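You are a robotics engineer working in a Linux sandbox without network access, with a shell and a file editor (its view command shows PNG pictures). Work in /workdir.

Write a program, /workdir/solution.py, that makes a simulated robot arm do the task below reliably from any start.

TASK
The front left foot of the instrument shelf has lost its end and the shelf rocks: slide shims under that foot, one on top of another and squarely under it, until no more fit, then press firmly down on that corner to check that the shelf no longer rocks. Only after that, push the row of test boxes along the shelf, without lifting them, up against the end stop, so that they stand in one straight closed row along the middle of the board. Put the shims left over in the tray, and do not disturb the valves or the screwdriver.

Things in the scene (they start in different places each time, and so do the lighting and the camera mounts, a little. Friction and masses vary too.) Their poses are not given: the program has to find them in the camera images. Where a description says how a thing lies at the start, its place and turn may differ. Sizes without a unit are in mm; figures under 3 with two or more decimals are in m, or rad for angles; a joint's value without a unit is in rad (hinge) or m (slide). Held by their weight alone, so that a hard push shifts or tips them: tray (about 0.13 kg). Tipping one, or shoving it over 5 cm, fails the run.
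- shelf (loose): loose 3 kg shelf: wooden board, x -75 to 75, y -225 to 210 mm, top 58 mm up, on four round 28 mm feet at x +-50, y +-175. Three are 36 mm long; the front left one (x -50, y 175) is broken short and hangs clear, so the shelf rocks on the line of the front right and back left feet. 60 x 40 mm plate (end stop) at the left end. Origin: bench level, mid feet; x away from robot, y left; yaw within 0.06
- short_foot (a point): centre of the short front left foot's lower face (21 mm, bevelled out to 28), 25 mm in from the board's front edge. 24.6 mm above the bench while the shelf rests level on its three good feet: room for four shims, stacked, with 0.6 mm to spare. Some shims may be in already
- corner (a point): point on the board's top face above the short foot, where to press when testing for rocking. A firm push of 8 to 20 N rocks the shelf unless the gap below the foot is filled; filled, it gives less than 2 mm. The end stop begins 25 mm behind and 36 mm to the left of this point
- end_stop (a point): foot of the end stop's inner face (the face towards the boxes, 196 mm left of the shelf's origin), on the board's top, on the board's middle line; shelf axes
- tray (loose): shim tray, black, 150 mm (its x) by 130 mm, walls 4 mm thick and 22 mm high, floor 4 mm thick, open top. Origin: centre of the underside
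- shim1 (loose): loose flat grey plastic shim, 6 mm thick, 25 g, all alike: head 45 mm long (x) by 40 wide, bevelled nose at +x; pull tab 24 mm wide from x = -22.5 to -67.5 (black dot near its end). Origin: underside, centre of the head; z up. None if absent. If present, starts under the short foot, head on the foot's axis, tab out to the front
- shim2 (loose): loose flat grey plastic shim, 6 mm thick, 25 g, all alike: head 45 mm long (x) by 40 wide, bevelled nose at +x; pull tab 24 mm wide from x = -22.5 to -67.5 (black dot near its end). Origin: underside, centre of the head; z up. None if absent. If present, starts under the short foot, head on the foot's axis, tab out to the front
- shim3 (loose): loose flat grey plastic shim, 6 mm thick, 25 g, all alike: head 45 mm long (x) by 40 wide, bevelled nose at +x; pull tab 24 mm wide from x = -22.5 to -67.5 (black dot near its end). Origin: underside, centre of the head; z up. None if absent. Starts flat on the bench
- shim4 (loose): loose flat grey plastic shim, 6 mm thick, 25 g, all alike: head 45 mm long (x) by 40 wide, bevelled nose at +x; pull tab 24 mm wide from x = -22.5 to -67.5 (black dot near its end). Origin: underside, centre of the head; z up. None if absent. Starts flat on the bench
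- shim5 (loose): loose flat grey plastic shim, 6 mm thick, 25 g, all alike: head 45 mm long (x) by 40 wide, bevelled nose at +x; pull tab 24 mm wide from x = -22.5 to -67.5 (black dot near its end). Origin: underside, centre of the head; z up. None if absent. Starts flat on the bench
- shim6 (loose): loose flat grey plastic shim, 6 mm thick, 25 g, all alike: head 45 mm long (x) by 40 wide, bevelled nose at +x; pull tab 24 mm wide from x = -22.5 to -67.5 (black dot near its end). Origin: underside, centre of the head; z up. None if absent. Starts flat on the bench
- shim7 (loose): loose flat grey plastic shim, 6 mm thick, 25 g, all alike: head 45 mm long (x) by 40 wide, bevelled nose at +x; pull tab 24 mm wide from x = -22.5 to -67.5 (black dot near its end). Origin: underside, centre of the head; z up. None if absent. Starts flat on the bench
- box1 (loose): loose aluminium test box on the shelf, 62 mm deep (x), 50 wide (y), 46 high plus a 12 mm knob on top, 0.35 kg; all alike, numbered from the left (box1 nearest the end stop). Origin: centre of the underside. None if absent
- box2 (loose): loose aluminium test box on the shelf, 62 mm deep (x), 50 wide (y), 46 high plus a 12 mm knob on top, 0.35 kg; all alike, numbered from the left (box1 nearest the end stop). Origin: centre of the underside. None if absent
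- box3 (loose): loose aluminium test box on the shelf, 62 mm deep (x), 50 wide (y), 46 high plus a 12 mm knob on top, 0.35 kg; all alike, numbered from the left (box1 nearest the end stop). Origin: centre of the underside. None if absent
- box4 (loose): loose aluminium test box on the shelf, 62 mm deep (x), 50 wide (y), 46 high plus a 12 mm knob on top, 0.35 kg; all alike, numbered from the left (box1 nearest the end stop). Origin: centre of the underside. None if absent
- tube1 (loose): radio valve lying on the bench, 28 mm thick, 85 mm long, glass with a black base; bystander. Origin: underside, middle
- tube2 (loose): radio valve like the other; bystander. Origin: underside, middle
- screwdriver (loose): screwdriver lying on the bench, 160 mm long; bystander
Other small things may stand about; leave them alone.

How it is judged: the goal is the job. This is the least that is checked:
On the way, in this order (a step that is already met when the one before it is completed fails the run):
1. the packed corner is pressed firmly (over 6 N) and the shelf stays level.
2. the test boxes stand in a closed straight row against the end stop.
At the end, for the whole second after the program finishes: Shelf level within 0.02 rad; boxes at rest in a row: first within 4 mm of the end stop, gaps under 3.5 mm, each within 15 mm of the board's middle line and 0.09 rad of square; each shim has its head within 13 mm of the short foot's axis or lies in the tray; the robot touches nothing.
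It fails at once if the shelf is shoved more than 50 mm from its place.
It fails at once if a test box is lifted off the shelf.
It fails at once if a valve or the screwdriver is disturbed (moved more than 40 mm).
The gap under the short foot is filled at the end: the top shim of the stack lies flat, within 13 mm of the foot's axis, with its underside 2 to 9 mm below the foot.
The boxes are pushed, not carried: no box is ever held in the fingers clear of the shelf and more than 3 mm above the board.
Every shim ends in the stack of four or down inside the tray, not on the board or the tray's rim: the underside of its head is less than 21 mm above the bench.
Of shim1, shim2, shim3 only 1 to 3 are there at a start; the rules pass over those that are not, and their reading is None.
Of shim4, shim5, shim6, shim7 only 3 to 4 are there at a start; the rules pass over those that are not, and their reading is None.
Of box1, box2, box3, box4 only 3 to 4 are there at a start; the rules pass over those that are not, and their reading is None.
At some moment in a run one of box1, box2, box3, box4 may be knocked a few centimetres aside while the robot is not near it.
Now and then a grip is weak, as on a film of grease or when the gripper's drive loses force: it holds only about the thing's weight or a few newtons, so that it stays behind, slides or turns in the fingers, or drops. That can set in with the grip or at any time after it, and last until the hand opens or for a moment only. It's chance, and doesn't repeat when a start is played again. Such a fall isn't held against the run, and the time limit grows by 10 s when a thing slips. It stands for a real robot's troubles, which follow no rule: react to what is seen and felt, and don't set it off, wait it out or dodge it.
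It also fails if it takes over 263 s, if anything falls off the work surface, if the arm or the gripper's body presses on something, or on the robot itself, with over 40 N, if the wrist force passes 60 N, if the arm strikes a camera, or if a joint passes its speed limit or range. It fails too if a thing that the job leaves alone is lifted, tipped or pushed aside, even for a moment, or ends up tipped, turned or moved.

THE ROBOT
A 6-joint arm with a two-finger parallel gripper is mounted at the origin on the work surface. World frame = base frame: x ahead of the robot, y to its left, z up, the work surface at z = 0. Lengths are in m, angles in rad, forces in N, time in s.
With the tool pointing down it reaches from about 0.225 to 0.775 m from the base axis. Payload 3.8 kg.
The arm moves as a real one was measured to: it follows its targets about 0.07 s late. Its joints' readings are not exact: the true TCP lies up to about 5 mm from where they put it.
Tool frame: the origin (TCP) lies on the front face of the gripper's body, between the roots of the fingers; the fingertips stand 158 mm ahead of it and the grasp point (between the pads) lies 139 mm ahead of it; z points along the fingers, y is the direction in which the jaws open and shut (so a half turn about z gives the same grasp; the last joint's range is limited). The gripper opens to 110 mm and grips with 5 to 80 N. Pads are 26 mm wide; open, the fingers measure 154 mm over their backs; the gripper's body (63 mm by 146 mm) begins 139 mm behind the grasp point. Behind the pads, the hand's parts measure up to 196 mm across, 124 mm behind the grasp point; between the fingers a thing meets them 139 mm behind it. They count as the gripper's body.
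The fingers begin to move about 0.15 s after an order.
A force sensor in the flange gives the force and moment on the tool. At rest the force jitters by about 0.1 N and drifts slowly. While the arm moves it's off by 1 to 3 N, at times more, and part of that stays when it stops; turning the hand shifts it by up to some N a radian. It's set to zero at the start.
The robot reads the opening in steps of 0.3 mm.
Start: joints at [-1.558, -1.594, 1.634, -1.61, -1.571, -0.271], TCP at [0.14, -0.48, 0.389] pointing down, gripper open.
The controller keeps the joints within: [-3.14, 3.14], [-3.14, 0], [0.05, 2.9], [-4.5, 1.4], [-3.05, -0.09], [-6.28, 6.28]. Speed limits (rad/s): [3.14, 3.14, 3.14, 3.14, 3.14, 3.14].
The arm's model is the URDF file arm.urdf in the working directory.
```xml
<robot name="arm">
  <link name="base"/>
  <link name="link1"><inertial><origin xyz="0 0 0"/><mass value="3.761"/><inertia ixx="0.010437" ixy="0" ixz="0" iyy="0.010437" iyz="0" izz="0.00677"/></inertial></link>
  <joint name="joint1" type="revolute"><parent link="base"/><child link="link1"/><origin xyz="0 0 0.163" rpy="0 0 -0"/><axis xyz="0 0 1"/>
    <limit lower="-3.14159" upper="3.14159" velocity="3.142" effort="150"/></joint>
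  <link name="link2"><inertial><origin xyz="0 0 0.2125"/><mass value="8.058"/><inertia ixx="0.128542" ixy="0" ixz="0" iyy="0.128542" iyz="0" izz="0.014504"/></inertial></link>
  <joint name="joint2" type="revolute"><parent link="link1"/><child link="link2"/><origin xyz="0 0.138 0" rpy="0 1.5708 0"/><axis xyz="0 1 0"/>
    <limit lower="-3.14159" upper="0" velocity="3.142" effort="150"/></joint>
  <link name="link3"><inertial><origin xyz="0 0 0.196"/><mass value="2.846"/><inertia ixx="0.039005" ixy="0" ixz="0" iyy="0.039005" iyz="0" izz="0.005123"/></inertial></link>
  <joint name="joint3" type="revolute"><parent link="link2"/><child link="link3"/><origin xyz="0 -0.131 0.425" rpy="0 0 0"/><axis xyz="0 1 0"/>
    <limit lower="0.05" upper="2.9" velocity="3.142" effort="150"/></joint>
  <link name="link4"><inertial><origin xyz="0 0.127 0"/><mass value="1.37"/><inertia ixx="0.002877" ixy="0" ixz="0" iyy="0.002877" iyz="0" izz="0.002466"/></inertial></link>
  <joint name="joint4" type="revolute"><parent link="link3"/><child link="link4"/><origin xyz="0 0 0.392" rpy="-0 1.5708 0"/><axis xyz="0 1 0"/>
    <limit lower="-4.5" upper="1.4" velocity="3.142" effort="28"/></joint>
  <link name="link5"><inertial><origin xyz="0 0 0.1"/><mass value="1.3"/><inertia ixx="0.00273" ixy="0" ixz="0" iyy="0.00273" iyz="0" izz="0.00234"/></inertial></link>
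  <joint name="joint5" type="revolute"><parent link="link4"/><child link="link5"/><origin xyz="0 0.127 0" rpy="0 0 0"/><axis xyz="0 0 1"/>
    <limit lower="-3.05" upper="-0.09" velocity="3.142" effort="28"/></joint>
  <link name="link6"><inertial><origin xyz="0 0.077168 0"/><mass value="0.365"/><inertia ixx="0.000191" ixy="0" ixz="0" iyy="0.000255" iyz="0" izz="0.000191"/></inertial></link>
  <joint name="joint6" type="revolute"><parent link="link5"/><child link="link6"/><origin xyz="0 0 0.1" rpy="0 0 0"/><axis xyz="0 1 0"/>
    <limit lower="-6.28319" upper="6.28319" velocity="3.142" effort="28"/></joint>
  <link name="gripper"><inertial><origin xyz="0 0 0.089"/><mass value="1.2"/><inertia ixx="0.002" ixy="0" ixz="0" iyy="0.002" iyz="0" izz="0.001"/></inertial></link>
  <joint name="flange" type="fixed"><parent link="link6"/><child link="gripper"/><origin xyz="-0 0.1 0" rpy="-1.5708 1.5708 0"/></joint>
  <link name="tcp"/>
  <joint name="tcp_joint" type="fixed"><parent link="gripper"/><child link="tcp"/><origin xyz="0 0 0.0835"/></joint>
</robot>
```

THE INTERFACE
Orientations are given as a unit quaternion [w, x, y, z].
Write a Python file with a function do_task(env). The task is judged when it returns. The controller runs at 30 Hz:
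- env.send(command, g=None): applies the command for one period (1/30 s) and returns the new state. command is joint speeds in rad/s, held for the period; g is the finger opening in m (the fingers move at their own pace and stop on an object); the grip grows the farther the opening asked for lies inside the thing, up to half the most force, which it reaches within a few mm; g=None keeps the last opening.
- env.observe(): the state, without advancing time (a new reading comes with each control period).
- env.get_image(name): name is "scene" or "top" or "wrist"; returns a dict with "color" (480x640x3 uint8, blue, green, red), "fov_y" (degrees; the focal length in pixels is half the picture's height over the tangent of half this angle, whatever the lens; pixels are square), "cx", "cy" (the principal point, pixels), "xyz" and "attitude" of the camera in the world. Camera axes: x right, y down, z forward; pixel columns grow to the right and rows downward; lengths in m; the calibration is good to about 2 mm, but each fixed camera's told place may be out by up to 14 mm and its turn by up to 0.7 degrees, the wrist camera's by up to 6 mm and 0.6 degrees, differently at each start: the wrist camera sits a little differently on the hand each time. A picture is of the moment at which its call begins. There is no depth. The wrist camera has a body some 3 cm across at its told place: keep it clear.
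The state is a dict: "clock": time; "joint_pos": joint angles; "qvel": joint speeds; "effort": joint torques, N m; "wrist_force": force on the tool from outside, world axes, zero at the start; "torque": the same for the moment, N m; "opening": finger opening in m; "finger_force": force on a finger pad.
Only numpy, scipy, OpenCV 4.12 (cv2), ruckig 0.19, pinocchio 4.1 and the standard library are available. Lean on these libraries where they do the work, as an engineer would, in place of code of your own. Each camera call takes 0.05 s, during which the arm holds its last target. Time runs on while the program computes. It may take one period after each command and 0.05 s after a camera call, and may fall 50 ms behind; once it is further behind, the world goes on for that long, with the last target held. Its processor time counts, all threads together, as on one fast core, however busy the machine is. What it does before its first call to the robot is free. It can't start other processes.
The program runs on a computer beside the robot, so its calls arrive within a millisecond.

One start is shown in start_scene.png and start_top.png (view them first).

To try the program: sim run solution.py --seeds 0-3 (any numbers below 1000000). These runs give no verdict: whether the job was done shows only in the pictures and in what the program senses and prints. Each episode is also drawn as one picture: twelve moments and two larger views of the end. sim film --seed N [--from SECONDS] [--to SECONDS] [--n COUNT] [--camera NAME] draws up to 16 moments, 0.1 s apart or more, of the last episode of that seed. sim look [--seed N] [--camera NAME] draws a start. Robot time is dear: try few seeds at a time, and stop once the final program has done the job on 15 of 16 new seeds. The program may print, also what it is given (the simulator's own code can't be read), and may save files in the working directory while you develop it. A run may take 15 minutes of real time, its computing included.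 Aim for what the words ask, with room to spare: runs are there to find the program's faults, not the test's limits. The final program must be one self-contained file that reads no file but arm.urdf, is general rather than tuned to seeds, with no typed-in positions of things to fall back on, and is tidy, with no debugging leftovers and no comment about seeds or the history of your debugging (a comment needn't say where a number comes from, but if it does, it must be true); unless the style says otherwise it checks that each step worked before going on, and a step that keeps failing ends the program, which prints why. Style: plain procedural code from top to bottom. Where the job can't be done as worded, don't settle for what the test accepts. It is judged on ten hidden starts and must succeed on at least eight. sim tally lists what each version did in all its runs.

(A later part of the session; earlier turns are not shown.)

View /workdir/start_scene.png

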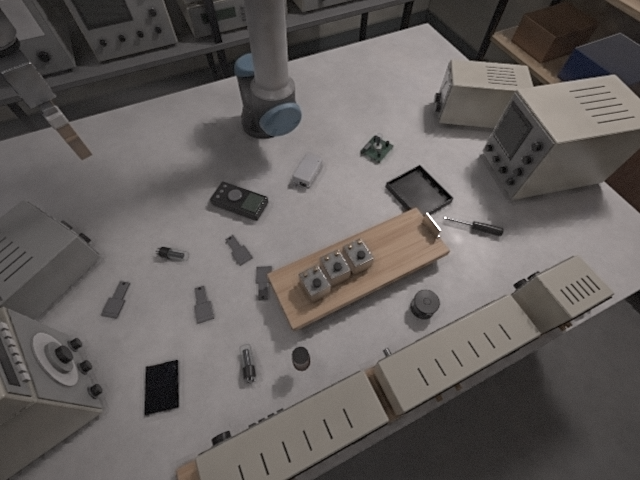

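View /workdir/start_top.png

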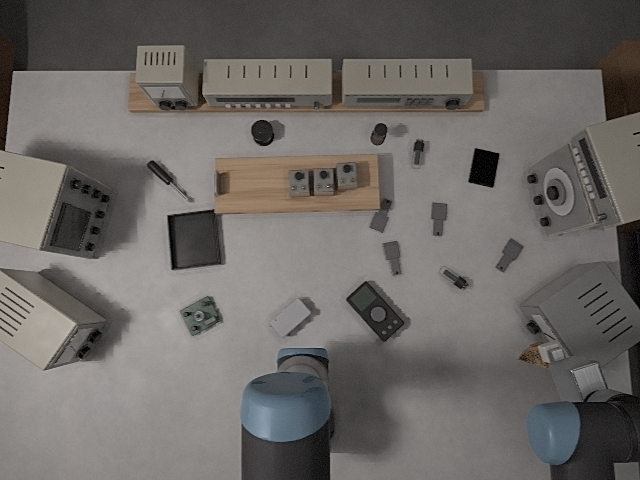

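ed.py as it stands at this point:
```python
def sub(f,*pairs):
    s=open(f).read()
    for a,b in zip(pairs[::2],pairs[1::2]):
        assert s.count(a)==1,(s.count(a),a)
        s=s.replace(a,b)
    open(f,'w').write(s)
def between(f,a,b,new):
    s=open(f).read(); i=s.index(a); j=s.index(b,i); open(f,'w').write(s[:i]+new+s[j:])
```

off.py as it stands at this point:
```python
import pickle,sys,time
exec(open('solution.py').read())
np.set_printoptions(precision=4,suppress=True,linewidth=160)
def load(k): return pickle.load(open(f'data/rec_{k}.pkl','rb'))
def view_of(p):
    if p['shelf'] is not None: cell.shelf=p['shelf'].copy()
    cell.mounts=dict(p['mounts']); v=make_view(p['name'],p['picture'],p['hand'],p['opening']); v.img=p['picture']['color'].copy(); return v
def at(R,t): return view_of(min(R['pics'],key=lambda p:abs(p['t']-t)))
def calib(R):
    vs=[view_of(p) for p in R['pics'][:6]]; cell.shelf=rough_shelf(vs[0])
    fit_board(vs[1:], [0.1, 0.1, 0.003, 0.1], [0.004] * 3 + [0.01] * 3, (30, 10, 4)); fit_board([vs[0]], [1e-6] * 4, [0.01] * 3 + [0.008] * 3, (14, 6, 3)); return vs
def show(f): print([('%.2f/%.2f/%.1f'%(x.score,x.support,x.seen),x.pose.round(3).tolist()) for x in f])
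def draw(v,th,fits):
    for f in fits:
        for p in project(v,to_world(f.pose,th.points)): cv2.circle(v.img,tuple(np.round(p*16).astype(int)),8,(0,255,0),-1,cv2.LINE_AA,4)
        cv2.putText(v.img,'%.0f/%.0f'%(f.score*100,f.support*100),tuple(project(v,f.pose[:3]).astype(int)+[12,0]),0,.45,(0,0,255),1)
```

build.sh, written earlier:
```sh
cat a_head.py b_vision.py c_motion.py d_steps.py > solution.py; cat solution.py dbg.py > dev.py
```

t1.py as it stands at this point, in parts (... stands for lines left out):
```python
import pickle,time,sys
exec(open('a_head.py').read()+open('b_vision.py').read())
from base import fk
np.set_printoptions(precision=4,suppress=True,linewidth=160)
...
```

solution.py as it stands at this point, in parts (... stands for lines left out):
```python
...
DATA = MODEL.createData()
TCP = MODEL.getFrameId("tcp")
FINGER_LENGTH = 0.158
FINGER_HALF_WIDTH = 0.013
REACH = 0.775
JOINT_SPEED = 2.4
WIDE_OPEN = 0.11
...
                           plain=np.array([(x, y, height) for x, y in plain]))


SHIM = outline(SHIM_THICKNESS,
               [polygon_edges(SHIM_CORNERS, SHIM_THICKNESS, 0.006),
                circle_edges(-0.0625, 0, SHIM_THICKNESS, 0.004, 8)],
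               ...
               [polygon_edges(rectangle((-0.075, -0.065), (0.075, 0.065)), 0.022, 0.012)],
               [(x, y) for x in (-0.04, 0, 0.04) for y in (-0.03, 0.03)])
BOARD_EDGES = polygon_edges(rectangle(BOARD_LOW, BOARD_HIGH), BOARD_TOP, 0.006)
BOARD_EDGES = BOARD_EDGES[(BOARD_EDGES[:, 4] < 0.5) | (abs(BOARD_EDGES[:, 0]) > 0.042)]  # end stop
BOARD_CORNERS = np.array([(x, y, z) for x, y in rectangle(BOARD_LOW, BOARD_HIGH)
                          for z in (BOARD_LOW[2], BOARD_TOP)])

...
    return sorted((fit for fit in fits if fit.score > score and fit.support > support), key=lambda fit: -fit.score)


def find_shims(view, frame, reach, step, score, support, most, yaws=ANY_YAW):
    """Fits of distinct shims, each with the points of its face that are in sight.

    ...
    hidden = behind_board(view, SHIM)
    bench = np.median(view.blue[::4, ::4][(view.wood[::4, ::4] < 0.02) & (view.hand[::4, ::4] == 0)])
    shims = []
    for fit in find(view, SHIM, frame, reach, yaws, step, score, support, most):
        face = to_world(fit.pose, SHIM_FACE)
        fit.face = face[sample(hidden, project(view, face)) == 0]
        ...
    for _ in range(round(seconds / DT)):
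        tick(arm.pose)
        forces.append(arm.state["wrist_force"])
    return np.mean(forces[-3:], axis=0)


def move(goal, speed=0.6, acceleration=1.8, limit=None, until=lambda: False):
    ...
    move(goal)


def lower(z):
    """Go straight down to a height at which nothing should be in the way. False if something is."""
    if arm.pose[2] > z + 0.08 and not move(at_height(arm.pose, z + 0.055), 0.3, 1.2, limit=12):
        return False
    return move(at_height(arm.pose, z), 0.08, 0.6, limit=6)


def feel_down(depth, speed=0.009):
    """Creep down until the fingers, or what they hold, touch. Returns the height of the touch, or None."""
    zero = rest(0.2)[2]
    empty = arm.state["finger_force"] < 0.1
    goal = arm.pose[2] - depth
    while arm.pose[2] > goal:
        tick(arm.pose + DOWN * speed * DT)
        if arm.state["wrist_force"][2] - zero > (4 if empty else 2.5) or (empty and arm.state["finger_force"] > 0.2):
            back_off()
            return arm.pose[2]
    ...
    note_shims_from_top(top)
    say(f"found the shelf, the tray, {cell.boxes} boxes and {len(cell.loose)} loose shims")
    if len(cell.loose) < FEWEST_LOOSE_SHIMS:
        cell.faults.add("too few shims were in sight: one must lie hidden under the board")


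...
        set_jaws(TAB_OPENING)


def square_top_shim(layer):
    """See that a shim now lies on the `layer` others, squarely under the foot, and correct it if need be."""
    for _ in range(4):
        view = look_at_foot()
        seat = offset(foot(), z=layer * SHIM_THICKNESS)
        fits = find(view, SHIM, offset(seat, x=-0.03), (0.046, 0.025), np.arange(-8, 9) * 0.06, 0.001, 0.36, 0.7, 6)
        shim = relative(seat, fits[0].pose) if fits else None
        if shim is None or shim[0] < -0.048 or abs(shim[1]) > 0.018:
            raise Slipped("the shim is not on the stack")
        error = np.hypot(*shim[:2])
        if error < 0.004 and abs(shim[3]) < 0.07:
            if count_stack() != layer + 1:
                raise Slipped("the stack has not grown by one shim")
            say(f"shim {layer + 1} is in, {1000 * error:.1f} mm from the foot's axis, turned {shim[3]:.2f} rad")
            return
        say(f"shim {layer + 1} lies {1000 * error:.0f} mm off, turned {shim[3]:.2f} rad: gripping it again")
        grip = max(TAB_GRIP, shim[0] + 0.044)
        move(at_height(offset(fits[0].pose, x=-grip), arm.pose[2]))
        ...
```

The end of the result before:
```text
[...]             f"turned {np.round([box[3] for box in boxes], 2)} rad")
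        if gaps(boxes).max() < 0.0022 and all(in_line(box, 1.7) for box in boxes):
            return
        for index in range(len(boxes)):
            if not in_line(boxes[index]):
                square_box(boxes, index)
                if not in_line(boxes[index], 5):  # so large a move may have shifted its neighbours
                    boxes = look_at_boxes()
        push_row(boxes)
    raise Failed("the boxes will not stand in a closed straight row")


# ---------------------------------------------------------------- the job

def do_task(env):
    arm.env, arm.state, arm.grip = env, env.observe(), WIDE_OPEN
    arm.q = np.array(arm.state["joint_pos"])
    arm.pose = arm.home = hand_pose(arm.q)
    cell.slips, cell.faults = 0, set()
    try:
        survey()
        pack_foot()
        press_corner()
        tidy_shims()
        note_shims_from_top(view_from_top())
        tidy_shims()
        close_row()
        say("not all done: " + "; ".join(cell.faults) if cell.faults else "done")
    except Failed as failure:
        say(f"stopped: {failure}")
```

```bash
cd /workdir; python3 - <<'EOF'
from ed import *
between('c_motion.py','def lower','def feel_down','''def lower(z):
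    """Go straight down to a height at which nothing should be in the way. False if something is."""
    if arm.pose[2] > z + 0.08:
        move(at_height(arm.pose, z + 0.055), 0.3, 1.2, limit=12)
    if move(at_height(arm.pose, z), 0.08, 0.6, limit=6):
        return True
    rest(0.3)  # the force sensor errs while the arm moves: a real obstacle is still there at a creep
    return move(at_height(arm.pose, z), 0.02, 0.3, limit=4)


''')
sub('c_motion.py','(4 if empty else 2.5)','(6 if empty else 2.5)',
'''    return np.mean(forces[-3:], axis=0)
''','''    return np.mean(forces[-3:], axis=0)
''')
sub('b_vision.py','score, support, most, yaws=ANY_YAW)','score, support, most)','find(view, SHIM, frame, reach, yaws, step','find(view, SHIM, frame, reach, ANY_YAW, step')
between('d_steps.py','def square_top_shim','        say(f"shim {layer + 1} lies','''def square_top_shim(layer):
    """See and feel that a shim now lies on the `layer` others, squarely under the foot; correct it if need be."""
    for slack in (1, 1.25, 1.5, 1.75):
        view = look_at_foot()
        seat = offset(foot(), z=layer * SHIM_THICKNESS)
        fits = find(view, SHIM, offset(seat, x=-0.03), (0.046, 0.025), np.arange(-8, 9) * 0.06, 0.001, 0.25, 0.55, 6)
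        shim = relative(seat, fits[0].pose) if fits else None
        if shim is None or shim[0] < -0.048 or abs(shim[1]) > 0.018:
            raise Slipped("the shim is not on the stack")
        error = np.hypot(*shim[:2])
        if error < 0.004 * slack and abs(shim[3]) < 0.07 * slack:
            if count_stack() != layer + 1:
                raise Slipped("the stack has not grown by one shim")
            say(f"shim {layer + 1} is in, {1000 * error:.1f} mm from the foot's axis, turned {shim[3]:.2f} rad")
            return
''')
sub('d_steps.py','one must lie hidden','one may lie hidden')
sub('a_head.py','''FINGER_HALF_WIDTH = 0.013
REACH''','''FINGER_HALF_WIDTH = 0.013
REACH''',"  # end stop\n","  # clear of the end stop\n",
'''SHIM = outline(''','''# The shim has a dot on its tab; the box has a knob and two terminals.
SHIM = outline(''')
EOF
sh build.sh; awk 'length>120' solution.py; python3 - <<'EOF'
from off import *
import glob
for k in '3185_-671 3018_-437 3036_-544 3092_-414 3224_-393 3006_-262 3011_-250 3065_-293 2961_-597'.split():
    R=load(k); out=[]
    for p in R['pics'][7:]:
        if p['name']=='wrist' and abs(p['hand'][2]-p['shelf'][2]-.085)<.002:
            v=view_of(p); f=max((x for l in range(4) for x in find(v, SHIM, offset(foot(), x=-0.03,z=l*.006), (0.046, 0.025), np.arange(-8, 9) * 0.06, 0.001, 0.2, 0.4, 6)),key=lambda x:x.score,default=None)
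            out.append(f and '%.2f/%.2f'%(f.score,f.support))
    print(k,out)
EOF
sim run solution.py --seeds 200-207
```

```text
3185_-671 ['0.61/0.96', '0.56/0.89']
3018_-437 ['0.63/0.96', '0.62/0.96', '0.63/0.96']
3036_-544 ['0.53/0.89', '0.54/0.85']
3092_-414 ['0.60/0.93', '0.61/0.96']
3224_-393 ['0.64/0.96', '0.63/0.96']
3006_-262 ['0.49/0.89', '0.51/0.96', '0.46/0.85']
3011_-250 ['0.66/0.91', '0.64/0.95', '0.59/0.89', '0.64/0.96', '0.62/0.96']
3065_-293 ['0.61/0.94', '0.64/0.96', '0.63/0.96', '0.58/0.96']
2961_-597 ['0.60/0.93', '0.58/0.96', '0.59/0.96', '0.61/0.96']
seed 200: ran (96.94 s, 2.49 s of it while the program computed)
  peaks (forces smoothed over 0.04 s; joint_speed as a share of its limit): {'wrist_N': 13.64, 'joint_speed': 0.76}
  printed:
    [  6.6 s] found the shelf, the tray, 3 boxes and 3 loose shims
    [ 15.4 s] shims under the foot at the start: 2
    [ 30.6 s] shim 3 is in, 0.9 mm from the foot's axis, turned 0.00 rad
    [ 47.7 s] shim 4 is in, 0.2 mm from the foot's axis, turned 0.01 rad
    [ 47.7 s] the stack is 4 shims high and no more fit
    [ 52.7 s] pressed the corner with 11.7 N: it gave 1.4 mm
    [ 71.8 s] a spare shim is in the tray
    [ 76.5 s] boxes: gaps [191.2  12.5  13.4] mm, off the middle line [-1.3  3.2  0.5] mm, turned [ 0.03  0.06 -0.03] rad
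    [ 95.5 s] boxes: gaps [-0.   0.4  0.6] mm, off the middle line [ 0.9  0.6 -0.1] mm, turned [-0.01  0.   -0.01] rad
    [ 95.5 s] done
seed 201: ran (136.77 s, 2.77 s of it while the program computed)
  peaks (forces smoothed over 0.04 s; joint_speed as a share of its limit): {'wrist_N': 12.61, 'joint_speed': 0.76}
  printed:
    [  6.7 s] found the shelf, the tray, 4 boxes and 5 loose shims
    [ 15.5 s] shims under the foot at the start: 2
    [ 30.6 s] shim 3 is in, 2.2 mm from the foot's axis, turned 0.03 rad
    [ 49.5 s] shim 4 is in, 1.1 mm from the foot's axis, turned 0.01 rad
    [ 49.5 s] the stack is 4 shims high and no more fit
    [ 54.6 s] pressed the corner with 11.7 N: it gave 1.2 mm
    [ 71.3 s] a spare shim is in the tray
    [ 88.3 s] a spare shim is in the tray
    [104.5 s] a spare shim is in the tray
    [109.2 s] boxes: gaps [1.264e+02 1.500e+01 2.790e+01 1.000e-01] mm, off the middle line [-5.   5.  12.   7.1] mm, turned [-0.04 -0.04 -0.07 -0.06] rad
    [135.3 s] boxes: gaps [-0.1  0.8  0.2  0.5] mm, off the middle line [0.8 1.1 0.5 0.6] mm, turned [ 0.01 -0.    0.   -0.  ] rad
    [135.3 s] done
seed 202: ran (117.27 s, 2.62 s of it while the program computed)
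  peaks (forces smoothed over 0.04 s; joint_speed as a share of its limit): {'wrist_N': 12.14, 'joint_speed': 0.76}
  printed:
    [  6.6 s] found the shelf, the tray, 3 boxes and 4 loose shims
    [ 16.1 s] shims under the foot at the start: 0
    [ 34.9 s] shim 1 is in, 1.5 mm from the foot's axis, turned 0.01 rad
    [ 52.2 s] shim 2 is in, 1.8 mm from the foot's axis, turned 0.03 rad
    [ 69.3 s] shim 3 is in, 0.6 mm from the foot's axis, turned 0.01 rad
    [ 86.9 s] shim 4 is in, 1.0 mm from the foot's axis, turned 0.01 rad
    [ 86.9 s] the stack is 4 shims high and no more fit
    [ 92.0 s] pressed the corner with 11.7 N: it gave 1.2 mm
    [ 96.2 s] boxes: gaps [72.2 65.9 15.9] mm, off the middle line [-16.2   2.9  -8.8] mm, turned [0.02 0.01 0.02] rad
    [115.8 s] boxes: gaps [-0.7  0.5  0.8] mm, off the middle line [ 0.5  4.  -0.5] mm, turned [ 0.02 -0.01 -0.02] rad
    [115.8 s] done
seed 203: ran (118.58 s, 2.78 s of it while the program computed)
  peaks (forces smoothed over 0.04 s; joint_speed as a share of its limit): {'wrist_N': 12.8, 'joint_speed': 0.76}
  printed:
    [  6.5 s] found the shelf, the tray, 4 boxes and 4 loose shims
    [ 15.4 s] shims under the foot at the start: 1
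    [ 30.6 s] shim 2 is in, 0.8 mm from the foot's axis, turned 0.00 rad
    [ 46.9 s] shim 3 is in, 0.3 mm from the foot's axis, turned -0.00 rad
    [ 63.2 s] shim 4 is in, 0.5 mm from the foot's axis, turned 0.00 rad
    [ 63.2 s] the stack is 4 shims high and no more fit
    [ 68.3 s] pressed the corner with 11.7 N: it gave 1.2 mm
    [ 87.3 s] a spare shim is in the tray
    [ 91.8 s] boxes: gaps [127.   10.5  17.2  12.6] mm, off the middle line [  0.2  -4.8   8.3 -35.5] mm, turned [-0.02  0.07  0.03  0.05] rad
    [117.1 s] boxes: gaps [-0.8  0.8  1.   0.6] mm, off the middle line [0.8 0.9 0.3 0.4] mm, turned [-0.01  0.   -0.01  0.02] rad
    [117.1 s] done
seed 204: ran (141.87 s, 2.81 s of it while the program computed)
  peaks (forces smoothed over 0.04 s; joint_speed as a share of its limit): {'wrist_N': 12.49, 'joint_speed': 0.76}
  printed:
    [  6.7 s] found the shelf, the tray, 4 boxes and 5 loose shims
    [ 15.8 s] shims under the foot at the start: 1
    [ 31.8 s] shim 2 is in, 2.8 mm from the foot's axis, turned 0.05 rad
    [ 51.0 s] shim 3 is in, 1.3 mm from the foot's axis, turned 0.01 rad
    [ 68.0 s] shim 4 is in, 2.1 mm from the foot's axis, turned 0.02 rad
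    [ 68.0 s] the stack is 4 shims high and no more fit
    [ 73.1 s] pressed the corner with 11.4 N: it gave 1.3 mm
    [ 91.6 s] a spare shim is in the tray
    [109.4 s] a spare shim is in the tray
    [114.3 s] boxes: gaps [146.9  -4.    6.6  10.6] mm, off the middle line [36.8  2.9 -4.9 -2.2] mm, turned [-0.28 -0.16  0.    0.04] rad
    [140.4 s] boxes: gaps [-0.1 -0.8  1.5 -0.6] mm, off the middle line [ 1.2  1.5 -0.1 -1.3] mm, turned [-0.    0.   -0.01  0.02] rad
    [140.4 s] done
seed 205: ran (132.6 s, 2.83 s of it while the program computed)
  peaks (forces smoothed over 0.04 s; joint_speed as a share of its limit): {'wrist_N': 12.99, 'joint_speed': 0.76}
  printed:
    [  6.6 s] found the shelf, the tray, 4 boxes and 4 loose shims
    [ 16.2 s] shims under the foot at the start: 1
    [ 31.9 s] shim 2 is in, 2.1 mm from the foot's axis, turned 0.03 rad
    [ 46.8 s] shim 3 lies 6 mm off, turned 0.11 rad: gripping it again
    [ 53.6 s] shim 3 is in, 3.1 mm from the foot's axis, turned -0.06 rad
    [ 70.7 s] shim 4 is in, 1.2 mm from the foot's axis, turned 0.01 rad
    [ 70.7 s] the stack is 4 shims high and no more fit
    [ 75.8 s] pressed the corner with 11.7 N: it gave 1.2 mm
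    [ 96.5 s] a spare shim is in the tray
    [101.3 s] boxes: gaps [143.2  -0.8  12.2  12.7] mm, off the middle line [32.9 -0.1  9.5 -2.6] mm, turned [-0.26 -0.08  0.03  0.07] rad
    [131.2 s] boxes: gaps [0.3 0.4 0.4 0.4] mm, off the middle line [ 1.2  1.4 -0.4  0.1] mm, turned [0.04 0.02 0.03 0.02] rad
    [131.2 s] done
seed 206: ran (76.98 s, 2.42 s of it while the program computed)
  peaks (forces smoothed over 0.04 s; joint_speed as a share of its limit): {'wrist_N': 12.49, 'joint_speed': 0.76}
  printed:
    [  6.5 s] found the shelf, the tray, 4 boxes and 3 loose shims
    [ 15.3 s] shims under the foot at the start: 2
    [ 30.4 s] shim 3 is in, 0.4 mm from the foot's axis, turned -0.01 rad
    [ 46.7 s] shim 4 is in, 0.5 mm from the foot's axis, turned 0.01 rad
    [ 46.7 s] the stack is 4 shims high and no more fit
    [ 51.8 s] pressed the corner with 11.8 N: it gave 1.2 mm
    [ 70.1 s] a spare shim is in the tray
    [ 75.5 s] stopped: only 3 of the 4 boxes are to be seen on the shelf
seed 207: ran (141.72 s, 2.8 s of it while the program computed)
  peaks (forces smoothed over 0.04 s; joint_speed as a share of its limit): {'wrist_N': 12.68, 'joint_speed': 0.76}
  printed:
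    [  6.8 s] found the shelf, the tray, 3 boxes and 5 loose shims
    [ 16.0 s] shims under the foot at the start: 1
    [ 31.5 s] shim 2 is in, 0.8 mm from the foot's axis, turned 0.00 rad
    [ 51.4 s] shim 3 is in, 1.8 mm from the foot's axis, turned -0.01 rad
    [ 68.5 s] shim 4 is in, 1.3 mm from the foot's axis, turned 0.01 rad
    [ 68.5 s] the stack is 4 shims high and no more fit
    [ 73.6 s] pressed the corner with 11.4 N: it gave 1.3 mm
    [ 92.0 s] a spare shim is in the tray
    [108.8 s] a spare shim is in the tray
    [113.7 s] boxes: gaps [190.5  33.2   1.7] mm, off the middle line [  2.9 -27.2  -3.8] mm, turned [0.05 0.26 0.22] rad
    [140.3 s] boxes: gaps [-0.4  0.8  0.3] mm, off the middle line [1.5 0.5 0.2] mm, turned [ 0.02 -0.01  0.  ] rad
    [140.3 s] done
seed 200 drawn, picture: /workdir/pics/film_35_200.png
seed 201 drawn, picture: /workdir/pics/film_35_201.png
seed 202 drawn, picture: /workdir/pics/film_35_202.png
seed 203 drawn, picture: /workdir/pics/film_35_203.png
seed 204 drawn, picture: /workdir/pics/film_35_204.png
seed 205 drawn, picture: /workdir/pics/film_35_205.png
seed 206 drawn, picture: /workdir/pics/film_35_206.png
seed 207 drawn, picture: /workdir/pics/film_35_207.png
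8 run
```

View /workdir/pics/film_35_206.png

```bash
cd /workdir && cat solution.py | head -620
```

```bash
cd /workdir && cat d_steps.py
```

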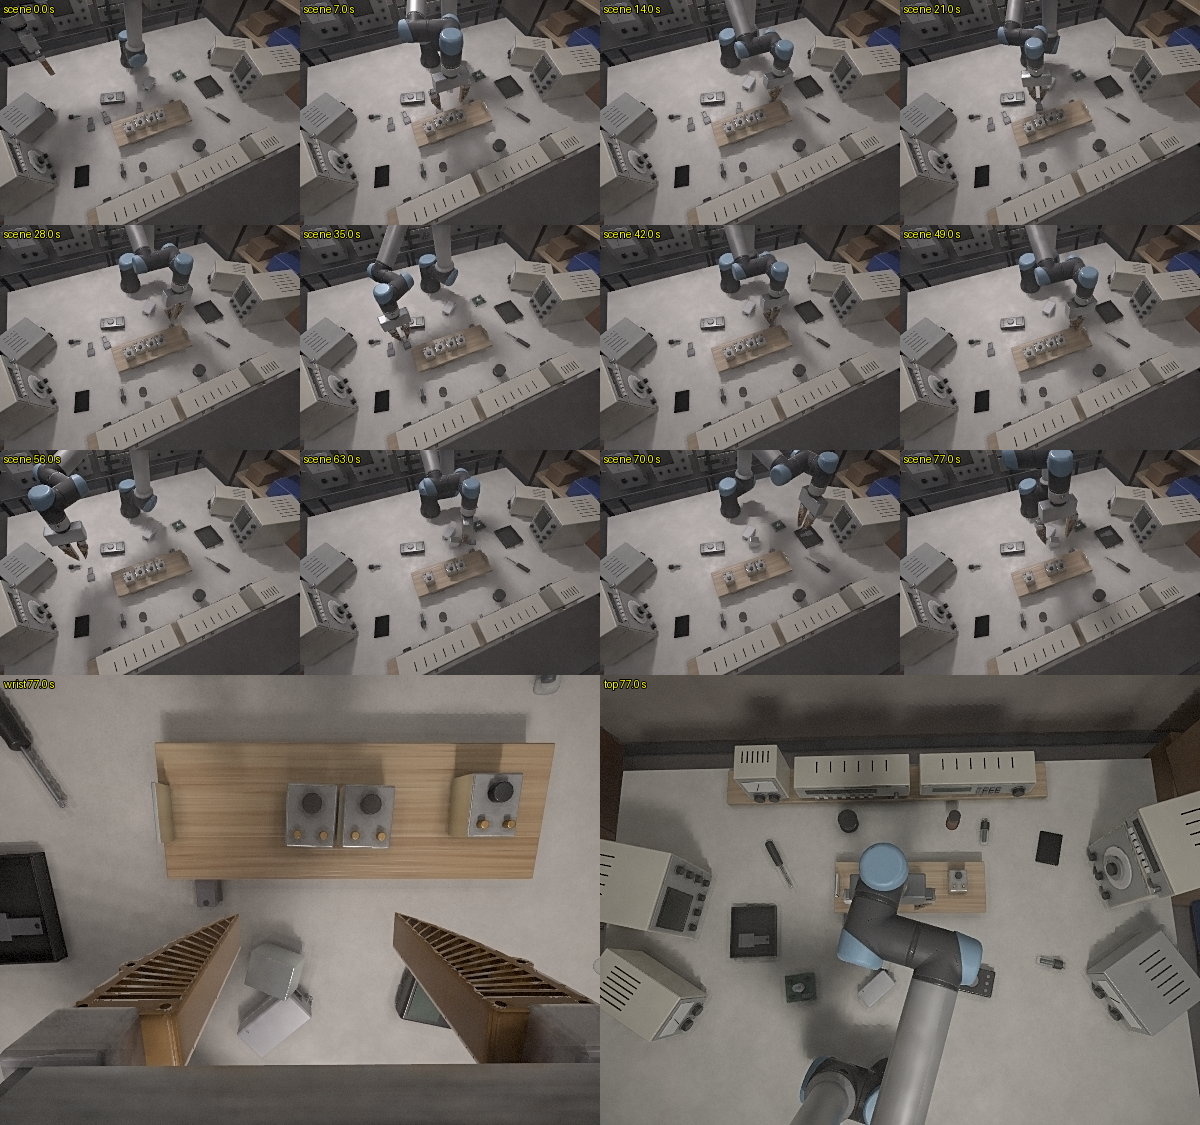

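```text
"""Pack the shelf's short foot with shims, test it, tidy the spare shims and close up the boxes.

A hand pose is (x, y, z, heading): the point midway between the fingertips, with the fingers
pointing down, and the direction in which the wrist camera stands off from them.
A thing's pose is (x, y, z, yaw) of its origin. Units: m, rad, N, s.
"""
from types import SimpleNamespace

import cv2
import numpy as np
import pinocchio as pin
from ruckig import InputParameter, Ruckig, Trajectory
from scipy.ndimage import map_coordinates, maximum_filter
from scipy.optimize import least_squares
from scipy.spatial.distance import cdist
from scipy.spatial.transform import Rotation

cv2.setNumThreads(1)

# The robot.
DT = 1 / 30
MODEL = pin.buildModelFromUrdf("arm.urdf")
DATA = MODEL.createData()
TCP = MODEL.getFrameId("tcp")
FINGER_LENGTH = 0.158
FINGER_HALF_WIDTH = 0.013
REACH = 0.775
JOINT_SPEED = 2.4
WIDE_OPEN = 0.11

# The shelf, in its own frame.
BOARD_LOW = np.array([-0.075, -0.225, 0.036])
BOARD_HIGH = np.array([0.075, 0.210, 0.058])
BOARD_TOP = BOARD_HIGH[2]
FOOT = np.array([-0.050, 0.175, 0.0])
FOOT_GAP = 0.0246
CORNER = np.array([-0.055, 0.160, BOARD_TOP])
END_STOP_Y = 0.196

# The loose things.
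SHIM_THICKNESS = 0.006
TAB_WIDTH = 0.024
SHIM_CORNERS = np.array([(22.5, -20), (22.5, 20), (-22.5, 20), (-22.5, 12), (-67.5, 12),
                         (-67.5, -12), (-22.5, -12), (-22.5, -20)]) / 1000
BOX_DEPTH, BOX_WIDTH = 0.062, 0.050
TRAY_FLOOR = 0.004
FEWEST_BOXES = FEWEST_LOOSE_SHIMS = 3

# How the job is done.
SAFE_HEIGHT = 0.135    # fingertips clear the boxes' knobs
SURVEY_HEIGHT = 0.22
CARRY_HEIGHT = 0.055   # low, so that a dropped shim lands flat and near by
RIM_HEIGHT = 0.105     # even a shim that hangs from the fingers clears the tray's rim
LANE_X = -0.16         # shims are carried along this line in front of the shelf
TAB_GRIP = 0.054       # from the fingers to the centre of a held shim's head
TAB_OPENING = 0.031
TAB_ROOM = 0.003       # the least room between the fingers and the board
TAB_FORCE = 10         # a much harder pinch bends the fingertips apart
TIP_CLEARANCE = 0.0007
LANDING = 0.040        # a shim is laid on the stack this far short of the foot's axis
PRESS_FORCE = 12
ROW_FORCE = 11
MOST_SLIPS = 6
WORKSPACE, WORKSPACE_REACH = np.array([0.5, 0, 0, 0]), (0.275, 0.65)  # what the arm reaches ahead of it
UP, DOWN = np.array([0, 0, 1.0, 0]), np.array([0, 0, -1.0, 0])
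ANY_YAW = np.arange(-30, 30) * np.pi / 30

arm = SimpleNamespace(env=None, state=None, q=None, pose=None, home=None, camera=None, grip=WIDE_OPEN)
cell = SimpleNamespace(shelf=None, mounts=None, tray=None, clutter=None, loose=None, bench=None,
                       boxes=0, slips=0, faults=None)


class Failed(Exception):
    """A step that could not be done; the message says why."""


class Slipped(Exception):
    """The shim being handled is not where it should be; the message says how that showed."""


def say(text):
    print(f"[{arm.state['clock']:5.1f} s] {text}")


# ---------------------------------------------------------------- geometry

def turn(yaw):
    c, s = np.cos(yaw), np.sin(yaw)
    return np.array([[c, -s, 0], [s, c, 0], [0, 0, 1]])


def wrap(angle):
    return (angle + np.pi) % (2 * np.pi) - np.pi


def to_world(frame, points):
    return np.asarray(points, float) @ turn(frame[3]).T + frame[:3]


def to_local(frame, points):
    return (np.asarray(points, float) - frame[:3]) @ turn(frame[3])


def offset(frame, x=0.0, y=0.0, z=0.0, yaw=0.0):
    """The world pose of a pose given in `frame`."""
    return np.r_[to_world(frame, [x, y, z]), frame[3] + yaw]


def relative(frame, pose):
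    """A world pose expressed in `frame`."""
    return np.r_[to_local(frame, pose[:3]), wrap(pose[3] - frame[3])]


def distance(a, b):
    return np.hypot(a[0] - b[0], a[1] - b[1])


def polygon_edges(corners, z, spacing):
    """Points along an anticlockwise polygon, as rows of (x, y, z, outward normal)."""
    rows = []
    for a, b in zip(corners, np.roll(corners, -1, axis=0)):
        length = np.linalg.norm(b - a)
        count = max(2, round(length / spacing))
        normal = np.array([b[1] - a[1], a[0] - b[0], 0]) / length
        rows += [np.r_[a + (b - a) * (k + 0.5) / count, z, normal] for k in range(count)]
    return np.array(rows)


def rectangle(low, high):
    return np.array([(high[0], low[1]), (high[0], high[1]), (low[0], high[1]), (low[0], low[1])])


def circle_edges(x, y, z, radius, count):
    a = np.arange(count) * 2 * np.pi / count
    return np.c_[x + radius * np.cos(a), y + radius * np.sin(a), z + 0 * a, np.cos(a), np.sin(a), 0 * a]


def outline(height, edges, plain):
    """What a thing looks like from above: its edges, and spots on its top face that have none."""
    edges = np.vstack(edges)
    return SimpleNamespace(height=height, points=edges[:, :3], normals=edges[:, 3:],
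                           lengthwise=abs(edges[:, 4]) > 0.7,
                           plain=np.array([(x, y, height) for x, y in plain]))


# The shim has a dot on its tab; the box has a knob and two terminals.
SHIM = outline(SHIM_THICKNESS,
               [polygon_edges(SHIM_CORNERS, SHIM_THICKNESS, 0.006),
                circle_edges(-0.0625, 0, SHIM_THICKNESS, 0.004, 8)],
               [(x, y) for x in (-0.012, 0.003) for y in (-0.01, 0, 0.01)]
               + [(-0.032, 0), (-0.04, 0), (-0.048, 0)])
SHIM_FACE = np.array([(x, y, SHIM_THICKNESS) for x in np.arange(-0.0175, 0.02, 0.005)
                      for y in np.arange(-0.015, 0.02, 0.005)]
                     + [(x, y, SHIM_THICKNESS) for x in np.arange(-0.0575, -0.02, 0.005) for y in (-0.006, 0, 0.006)])
BOX = outline(0.046,
              [polygon_edges(rectangle((-0.0305, -0.0245), (0.0305, 0.0245)), 0.046, 0.006),
               circle_edges(0.012, 0, 0.058, 0.0095, 12),
               circle_edges(-0.019, 0.013, 0.056, 0.004, 6),
               circle_edges(-0.019, -0.013, 0.056, 0.004, 6)],
              [(-0.019, 0), (0.0, 0.018), (0.0, -0.018), (0.023, 0.018), (0.023, -0.018)])
TRAY = outline(0.022,
               [polygon_edges(rectangle((-0.075, -0.065), (0.075, 0.065)), 0.022, 0.012)],
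               [(x, y) for x in (-0.04, 0, 0.04) for y in (-0.03, 0.03)])
BOARD_EDGES = polygon_edges(rectangle(BOARD_LOW, BOARD_HIGH), BOARD_TOP, 0.006)
BOARD_EDGES = BOARD_EDGES[(BOARD_EDGES[:, 4] < 0.5) | (abs(BOARD_EDGES[:, 0]) > 0.042)]  # clear of the end stop
BOARD_CORNERS = np.array([(x, y, z) for x, y in rectangle(BOARD_LOW, BOARD_HIGH)
                          for z in (BOARD_LOW[2], BOARD_TOP)])


# ---------------------------------------------------------------- vision

def make_view(name, picture, hand, opening):
    """A picture with its camera model, its edge images and a mask of what hides the scene."""
    colour = cv2.GaussianBlur(picture["color"].astype(np.float32), (0, 0), 0.8)
    blue, green, red = cv2.split(colour)
    total = blue + green + red + 30
    brightness = np.log(total)
    tint = (red - blue) / total
    view = SimpleNamespace(
        name=name, focal=240 / np.tan(np.radians(picture["fov_y"]) / 2),
        centre=np.array([picture["cx"], picture["cy"]]),
        told=(np.array(picture["xyz"]), Rotation.from_quat(np.roll(picture["attitude"], -1)).as_matrix()),
        total=total, blue=-tint, hand=np.zeros(total.shape, np.uint8),
        wood=(tint - np.percentile(tint[::8, ::8], 30)) * total / np.median(total[::8, ::8]),
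        du=cv2.Sobel(brightness, -1, 1, 0, scale=1 / 8), dv=cv2.Sobel(brightness, -1, 0, 1, scale=1 / 8))
    set_mount(view, cell.mounts[name])
    if name == "wrist":
        view.hand[350:] = 1
        for side in (-1, 1):
            finger = [(x, side * (opening / 2 + y), z) for x in (-0.016, 0.016)
                      for y, z in ((-0.003, -0.002), (0.006, -0.002), (-0.003, 0.14), (0.045, 0.08), (0.06, 0.14))]
            fill_hull(view.hand, project(view, to_world(hand, finger)))
        view.du[view.hand > 0] = view.dv[view.hand > 0] = 0
    return view


def set_mount(view, error):
    """Place the camera where it is told to be, corrected by a shift and a turn in its own axes."""
    place, axes = view.told
    view.place = place + axes @ error[:3]
    view.axes = axes @ cv2.Rodrigues(error[3:])[0]


def project(view, points):
    local = (points - view.place) @ view.axes
    return local[..., :2] / np.maximum(local[..., 2:], 0.01) * view.focal + view.centre


def back_project(view, pixels, z):
    rays = np.c_[(pixels - view.centre) / view.focal, np.ones(len(pixels))] @ view.axes.T
    return view.place + rays * (z - view.place[2]) / rays[:, 2:]


def sample(image, pixels, outside=0):
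    return map_coordinates(image, [pixels[..., 1], pixels[..., 0]], order=1, cval=outside, output=np.float32)


def fill_hull(mask, pixels):
    cv2.fillConvexPoly(mask, cv2.convexHull(np.round(pixels).astype(np.int32)), 1)


def behind_board(view, thing):
    """Mask of the pixels in which the board may hide part of a thing. Only a shim can lie under it."""
    mask = np.zeros_like(view.hand)
    if thing is SHIM:
        fill_hull(mask, project(view, to_world(cell.shelf, BOARD_CORNERS)))
    return cv2.dilate(mask, np.ones((7, 7), np.uint8))


def edge_strength(du, dv, nu, nv):
    """0 to 1: how clearly the picture has an edge across the direction (nu, nv)."""
    clear = np.maximum(abs(du * nu + dv * nv) - abs(du * nv - dv * nu), 0)
    return clear / (clear + 0.03)


def busyness(du, dv):
    size = np.hypot(du, dv)
    return size / (size + 0.03)


def fit_score(thing, lengthwise, crosswise, marks, count):
    """0 to 1, from the summed edge strengths at `count` outline points and the busyness of the plain spots.

    Edges in one direction only, such as a shadow's, score nothing."""
    both_ways = np.minimum(np.minimum(lengthwise, crosswise) / 2, 1)
    return both_ways * 1.2 * (lengthwise + crosswise - 2 * marks) / (count + 0.2 * len(thing.points))


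def search(view, thing, frame, reach, yaws, step, least):
    """Likely poses of a thing within +-reach (x, y) of `frame`, best first."""
    margin = int(np.linalg.norm(thing.points[:, :2], axis=1).max() / step) + 3
    nx, ny = (int(r / step) for r in reach)
    i, j = np.mgrid[-nx - margin:nx + margin + 1, -ny - margin:ny + margin + 1]
    pixels = project(view, to_world(frame, np.dstack([i * step, j * step, thing.height + 0 * i])))
    u, v = cv2.split(pixels.astype(np.float32))
    seen = 1 - cv2.remap(behind_board(view, thing), u, v, cv2.INTER_NEAREST).astype(np.float32)
    du, dv = (cv2.remap(image, u, v, cv2.INTER_LINEAR) * seen for image in (view.du, view.dv))
    (ux, uy), (vx, vy) = np.gradient(u), np.gradient(v)
    gx = (du * ux + dv * vx) / (np.hypot(ux, vx) + 1e-6)
    gy = (du * uy + dv * vy) / (np.hypot(uy, vy) + 1e-6)
    kernel = np.ones((2, 2), np.uint8)
    strength = [cv2.dilate(edge_strength(gx, gy, float(np.cos(a)), float(np.sin(a))), kernel)
                for a in np.arange(16) * np.pi / 16]
    busy = cv2.erode(busyness(gx, gy), kernel)

    def shifted(image, point):
        a, b = np.round(point[:2] / step).astype(int) + margin
        return image[a:a + 2 * nx + 1, b:b + 2 * ny + 1]

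    best = np.zeros((2 * nx + 1, 2 * ny + 1), np.float32)
    best_yaw = np.zeros_like(best)
    for yaw in yaws:
        crosswise, lengthwise, marks, count = np.zeros((4, *best.shape), np.float32)
        normals = thing.normals @ turn(yaw).T
        bins = np.round(np.arctan2(normals[:, 1], normals[:, 0]) * 16 / np.pi).astype(int) % 16
        for point, direction, is_lengthwise in zip(thing.points @ turn(yaw).T, bins, thing.lengthwise):
            total = lengthwise if is_lengthwise else crosswise
            total += shifted(strength[direction], point)
            count += shifted(seen, point)
        for point in thing.plain @ turn(yaw).T:
            marks += shifted(busy, point)
        score = fit_score(thing, lengthwise, crosswise, marks, count)
        best_yaw[score > best] = yaw
        best = np.maximum(best, score)
    peaks = np.argwhere((best == maximum_filter(best, int(0.016 / step))) & (best > least))
    peaks = sorted(peaks, key=lambda peak: -best[tuple(peak)])
    return [offset(frame, (a - nx) * step, (b - ny) * step, 0, best_yaw[a, b]) for a, b in peaks]


def refine(view, thing, pose, free_height=False, hidden=None):
    """The pose nearby at which the thing's outline fits the picture best, from ever finer grids of poses.

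    Also gives the fit's score, and its support: the share of the unhidden outline that lies on an edge."""
    hidden = behind_board(view, thing) if hidden is None else hidden
    seen, plain = (sample(hidden, project(view, to_world(pose, points))) == 0
                   for points in (thing.points, thing.plain))
    points = np.vstack([thing.points[seen], thing.plain[plain]])
    count, lengthwise = seen.sum(), thing.lengthwise[seen]
    along = np.cross([0, 0, 1], thing.normals[seen])
    tangent = (project(view, to_world(pose, points[:count] + 0.001 * along))
               - project(view, to_world(pose, points[:count])))
    tu, tv = (tangent / np.linalg.norm(tangent, axis=1, keepdims=True)).T
    pixel = np.linalg.norm(view.place - pose[:3]) / view.focal

    for step, n in ((pixel, 4), (pixel / 3, 2)):
        ticks = np.arange(-n, n + 1) * step
        heights = ticks[::2] * 3 if free_height else [0]
        shifts = np.stack(np.meshgrid(ticks, ticks, heights), axis=-1).reshape(-1, 1, 3)
        yaws = pose[3] + ticks / 0.04
        pixels = project(view, np.array([points @ turn(yaw).T for yaw in yaws])[:, None] + pose[:3] + shifts)
        du, dv = sample(view.du, pixels), sample(view.dv, pixels)
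        edges = edge_strength(du[..., :count], dv[..., :count], -tv, tu)
        scores = fit_score(thing, edges[..., lengthwise].sum(axis=-1), edges[..., ~lengthwise].sum(axis=-1),
                           busyness(du[..., count:], dv[..., count:]).sum(axis=-1), count)
        i, j = np.unravel_index(scores.argmax(), scores.shape)
        pose = np.r_[pose[:3] + shifts[j, 0], yaws[i]]
    return SimpleNamespace(pose=pose, score=scores[i, j], support=(edges[i, j] > 0.25).sum() / (count + 1))


def find(view, thing, frame, reach, yaws, step, score, support, most=12):
    """Fits of a thing in a region with at least this score and support, best first."""
    fits = [refine(view, thing, pose) for pose in search(view, thing, frame, reach, yaws, step, 0.7 * score)[:most]]
    return sorted((fit for fit in fits if fit.score > score and fit.support > support), key=lambda fit: -fit.score)


def find_shims(view, frame, reach, step, score, support, most):
    """Fits of distinct shims, each with the points of its face that are in sight.

    A weak fit passes only if it is largely under the board and bluer than the bench, which a shadow is not."""
    hidden = behind_board(view, SHIM)
    bench = np.median(view.blue[::4, ::4][(view.wood[::4, ::4] < 0.02) & (view.hand[::4, ::4] == 0)])
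    shims = []
    for fit in find(view, SHIM, frame, reach, ANY_YAW, step, score, support, most):
        face = to_world(fit.pose, SHIM_FACE)
        fit.face = face[sample(hidden, project(view, face)) == 0]
        if len(fit.face) < 0.7 * len(face):
            if len(fit.face) < 4 or np.median(sample(view.blue, project(view, fit.face))) < bench + 0.001:
                continue
        elif fit.score < 0.45:
            continue
        if not any(same_shim(fit, other) for other in shims):
            shims.append(fit)
    return shims


def same_shim(fit, other):
    return cdist(fit.face[:, :2], other.face[:, :2]).min() < 0.004


def rough_shelf(view):
    """The shelf's pose from the wood-coloured patch that has the board's size."""
    size = (BOARD_HIGH - BOARD_LOW)[:2]
    for level in (0.05, 0.035, 0.07, 0.025):
        patches = cv2.findContours((view.wood > level).astype(np.uint8), cv2.RETR_EXTERNAL, cv2.CHAIN_APPROX_NONE)[0]
        for patch in sorted(patches, key=cv2.contourArea, reverse=True)[:6]:
            points = back_project(view, patch[:, 0], BOARD_TOP)[:, :2].astype(np.float32)
            centre, sides, degrees = cv2.minAreaRect(points)
            if np.allclose(sorted(sides), size, atol=0.025):
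                yaw = wrap(4 * np.radians(degrees)) / 4
                return offset(np.r_[centre, 0, yaw], y=-(BOARD_LOW[1] + BOARD_HIGH[1]) / 2)
    raise Failed("the shelf is not in the top camera's picture")


def board_edges(view, shelf, reach):
    """Points on the edge of the board's top, the pixels where they are seen, and the edge normals there.

    Edges whose side face shows are left out, because the side's colour blurs into the top's."""
    beyond = ((to_local(shelf, view.place) - BOARD_EDGES[:, :3]) * BOARD_EDGES[:, 3:]).sum(axis=1)
    side_pixels = beyond * (BOARD_TOP - BOARD_LOW[2]) * view.focal / view.place[2] ** 2
    points, normals = np.hsplit(BOARD_EDGES[side_pixels < 1.2], 2)
    pixels = project(view, to_world(shelf, points))
    tangent = project(view, to_world(shelf, points + 0.001 * np.cross([0, 0, 1], normals))) - pixels
    outward = tangent[:, ::-1] * [-1, 1] / np.linalg.norm(tangent, axis=1, keepdims=True)
    steps = np.arange(-reach, reach + 0.1, 0.5)
    lines = pixels[:, None] + steps[:, None] * outward[:, None]
    wood = sample(view.wood, lines)
    fall = wood[:, :-4] - wood[:, 4:]
    peak = fall.max(axis=1, keepdims=True)
    good = (peak[:, 0] > 0.012) & (sample(view.hand, lines, 1) == 0).all(axis=1)
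    weight = np.maximum(fall - peak / 2, 0) * (abs(np.arange(fall.shape[1]) - fall.argmax(axis=1)[:, None]) < 6)
    shift = weight @ steps[2:-2] / (weight.sum(axis=1) + 1e-9)
    return points[good], (pixels + shift[:, None] * outward)[good], outward[good]


def fit_board(views, shelf_spread, mount_spread, reaches):
    """Fit the shelf's pose and the views' camera mount to the board's outline.

    The spreads say how far each may plausibly lie from what is known so far."""
    name = views[0].name
    known = np.r_[cell.shelf, cell.mounts[name]]
    spread = np.r_[shelf_spread, mount_spread]

    def apply(x):
        values = known + x * spread
        for view in views:
            set_mount(view, values[4:])
        return values[:4]

    def misfit(x):
        shelf = apply(x)
        return np.concatenate([((project(view, to_world(shelf, points)) - pixels) * normals).sum(axis=1)
                               for view, (points, pixels, normals) in zip(views, edges)])

    x = np.zeros(len(known))
    for reach in reaches:
        edges = [board_edges(view, apply(x), reach) for view in views]
        soft = reach / 8
        x = least_squares(lambda x: np.r_[0.6 * soft * np.arcsinh(misfit(x) / soft), x], x, max_nfev=15).x
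    errors = abs(misfit(x))
    if len(errors) < 25 or np.median(errors) > 1.2:
        raise Failed(f"the board's outline does not fit the {name} camera's pictures")
    cell.shelf = apply(x)
    cell.mounts[name] = (known + x * spread)[4:]


def find_boxes(view):
    """The boxes' poses in the shelf's frame, from left to right."""
    boxes = []
    for fit in find(view, BOX, offset(cell.shelf, z=BOARD_TOP), (0.075, 0.215), np.arange(-12, 13) * 0.07,
                    0.0015, 0.4, 0.72, 16):
        if all(distance(fit.pose, box) > 0.8 * BOX_WIDTH for box in boxes):
            boxes.append(fit.pose)
    return sorted((relative(cell.shelf, box) for box in boxes[:4]), key=lambda box: -box[1])


# ---------------------------------------------------------------- motion

def hand_pose(q):
    pin.framesForwardKinematics(MODEL, DATA, q)
    tool = DATA.oMf[TCP]
    axes = tool.rotation
    return np.r_[tool.translation + FINGER_LENGTH * axes[:, 2], np.arctan2(-axes[1, 0], -axes[0, 0])]


def joints_for(pose, q):
    """Inverse kinematics by Newton's method, starting from q."""
    goal = pin.SE3(turn(pose[3]) * [-1, 1, -1], pose[:3] + [0, 0, FINGER_LENGTH])
    for _ in range(20):
        pin.framesForwardKinematics(MODEL, DATA, q)
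        error = pin.log(DATA.oMf[TCP].actInv(goal)).vector
        if abs(error).max() < 1e-6:
            return q
        q = q + np.linalg.solve(pin.computeFrameJacobian(MODEL, DATA, q, TCP), error)
    raise Failed(f"the hand cannot reach {np.round(pose, 3)}")


def tick(pose):
    """One control period, with the arm's target set to a pose close to the last one."""
    q = joints_for(pose, arm.q)
    arm.state = arm.env.send((q - arm.q) / DT, arm.grip)
    arm.q, arm.pose = q, np.array(pose, float)


def hand_now():
    """Where the hand is, as opposed to where it has been sent."""
    return np.r_[hand_pose(arm.state["joint_pos"])[:3], arm.pose[3]]


def rest(seconds):
    """Hold still, and return the wrist force at the end."""
    forces = []
    for _ in range(round(seconds / DT)):
        tick(arm.pose)
        forces.append(arm.state["wrist_force"])
    return np.mean(forces[-3:], axis=0)


def move(goal, speed=0.6, acceleration=1.8, limit=None, until=lambda: False):
    """Move in a straight line.

    Stops short, and returns False, if resisted by more than `limit` newtons or once `until()` is true."""
    start, way = arm.pose, goal - arm.pose
    length = max(np.linalg.norm(way[:3]), 0.22 * abs(way[3]), 1e-5)
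    path = [arm.q]
    for k in range(1, 13):
        path.append(joints_for(start + way * k / 12, path[-1]))
    steepest = abs(np.diff(path, axis=0)).max() * 12 / length + 1e-6
    plan, profile = InputParameter(1), Trajectory(1)
    plan.current_position, plan.target_position = [0.0], [length]
    plan.max_velocity = [min(speed, JOINT_SPEED / steepest)]
    plan.max_acceleration, plan.max_jerk = [acceleration], [10 * acceleration]
    Ruckig(1).calculate(plan, profile)
    zero = arm.state["wrist_force"]
    for k in range(1, int(profile.duration / DT) + 2):
        tick(start + way * profile.at_time(min(k * DT, profile.duration))[0][0] / length)
        if until() or limit and (zero - arm.state["wrist_force"]) @ way[:3] / length > limit:
            back_off()
            return False
    return True


def back_off():
    """Take the arm's target back to where the hand is, which relieves whatever it presses on."""
    start, way = arm.pose, hand_now() - arm.pose
    periods = 1 + int(np.linalg.norm(way) / 0.003)
    for k in range(1, periods + 1):
        tick(start + way * k / periods)


def at_height(pose, z):
    return np.r_[pose[:2], z, pose[3]]


def travel(goal, opening):
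    """Go to a pose at or above the safe height. The jaws change only once the fingers are up there."""
    if arm.pose[2] < SAFE_HEIGHT - 0.01:
        move(at_height(arm.pose, SAFE_HEIGHT))
    arm.grip = opening
    move(goal)


def lower(z):
    """Go straight down to a height at which nothing should be in the way. False if something is."""
    if arm.pose[2] > z + 0.08:
        move(at_height(arm.pose, z + 0.055), 0.3, 1.2, limit=12)
    if move(at_height(arm.pose, z), 0.08, 0.6, limit=6):
        return True
    rest(0.3)  # the force sensor errs while the arm moves: a real obstacle is still there at a creep
    return move(at_height(arm.pose, z), 0.02, 0.3, limit=4)


def feel_down(depth, speed=0.009):
    """Creep down until the fingers, or what they hold, touch. Returns the height of the touch, or None."""
    zero = rest(0.2)[2]
    empty = arm.state["finger_force"] < 0.1
    goal = arm.pose[2] - depth
    while arm.pose[2] > goal:
        tick(arm.pose + DOWN * speed * DT)
        if arm.state["wrist_force"][2] - zero > (6 if empty else 2.5) or (empty and arm.state["finger_force"] > 0.2):
            back_off()
            return arm.pose[2]
    return None


def press_down(force, zero, seconds):
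    """Bear down with a steady force. Returns the force reached."""
    for _ in range(round(seconds / DT)):
        shortfall = force - (arm.state["wrist_force"][2] - zero)
        tick(arm.pose + DOWN * np.clip(8e-6 * shortfall, -2e-4, 2e-4))
    return rest(0.1)[2] - zero


def set_jaws(opening):
    """Open or close the jaws and wait until they have stopped."""
    arm.grip = opening
    rest(0.2)
    for _ in range(15):
        before = arm.state["opening"]
        rest(0.1)
        if abs(arm.state["opening"] - before) < 0.0005:
            break


def look(name="wrist"):
    if name == "wrist":
        rest(0.2)
    return make_view(name, arm.env.get_image(name), hand_now(), arm.state["opening"])


# ---------------------------------------------------------------- finding things

def foot():
    return offset(cell.shelf, *FOOT)


def from_board(points):
    """How far world points lie outside the board, seen from above."""
    local = to_local(cell.shelf, points)
    return np.linalg.norm((local - np.clip(local, BOARD_LOW, BOARD_HIGH))[..., :2], axis=-1)


def way_out(point):
    """The level direction that leads away from the board at a point beside it or just under its edge."""
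    local = to_local(cell.shelf, point)
    inset = 0 if from_board(point) > 0.001 else 0.02
    way = (local - np.clip(local, BOARD_LOW + inset, BOARD_HIGH - inset)) * [1, 1, 0] - [1e-6, 0, 0]
    return turn(cell.shelf[3]) @ way / np.linalg.norm(way)


def heading_for(yaw):
    """The same direction, in the turn of the wrist that lies around the foot's and the tray's."""
    return wrap(yaw - np.pi / 4) + np.pi / 4


def in_tray(shim):
    return (abs(to_local(cell.tray, to_world(shim, SHIM.points))[:, :2]) < (0.074, 0.064)).all()


def is_loose(fit):
    """Whether a fit may be a shim that has yet to be dealt with."""
    behind_end_stop = len(fit.face) < 0.7 * len(SHIM_FACE) and relative(cell.shelf, fit.pose)[1] > FOOT[1]
    return (distance(fit.pose, foot()) > 0.025 and distance(fit.pose, (0, 0)) < REACH
            and not behind_end_stop and not in_tray(fit.pose))


def note_shims(fits):
    for fit in fits:
        if is_loose(fit) and not any(same_shim(fit, other) for other in cell.loose):
            cell.loose.append(fit)


def note_shims_from_top(view):
    note_shims(find_shims(view, at_height(WORKSPACE, cell.shelf[2]), WORKSPACE_REACH, 0.0025, 0.53, 0.8, 40))


def note_shims_from_wrist(view):
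    reach = 0.7 * view.place[2]
    note_shims(find_shims(view, np.r_[view.place[:2], cell.shelf[2], 0], (reach, reach), 0.0022, 0.37, 0.79, 40))


def look_from(places):
    """Wrist pictures from poses given in the shelf's frame."""
    views = []
    for place in places:
        travel(offset(cell.shelf, *place), WIDE_OPEN)
        views.append(look())
    return views


def survey():
```

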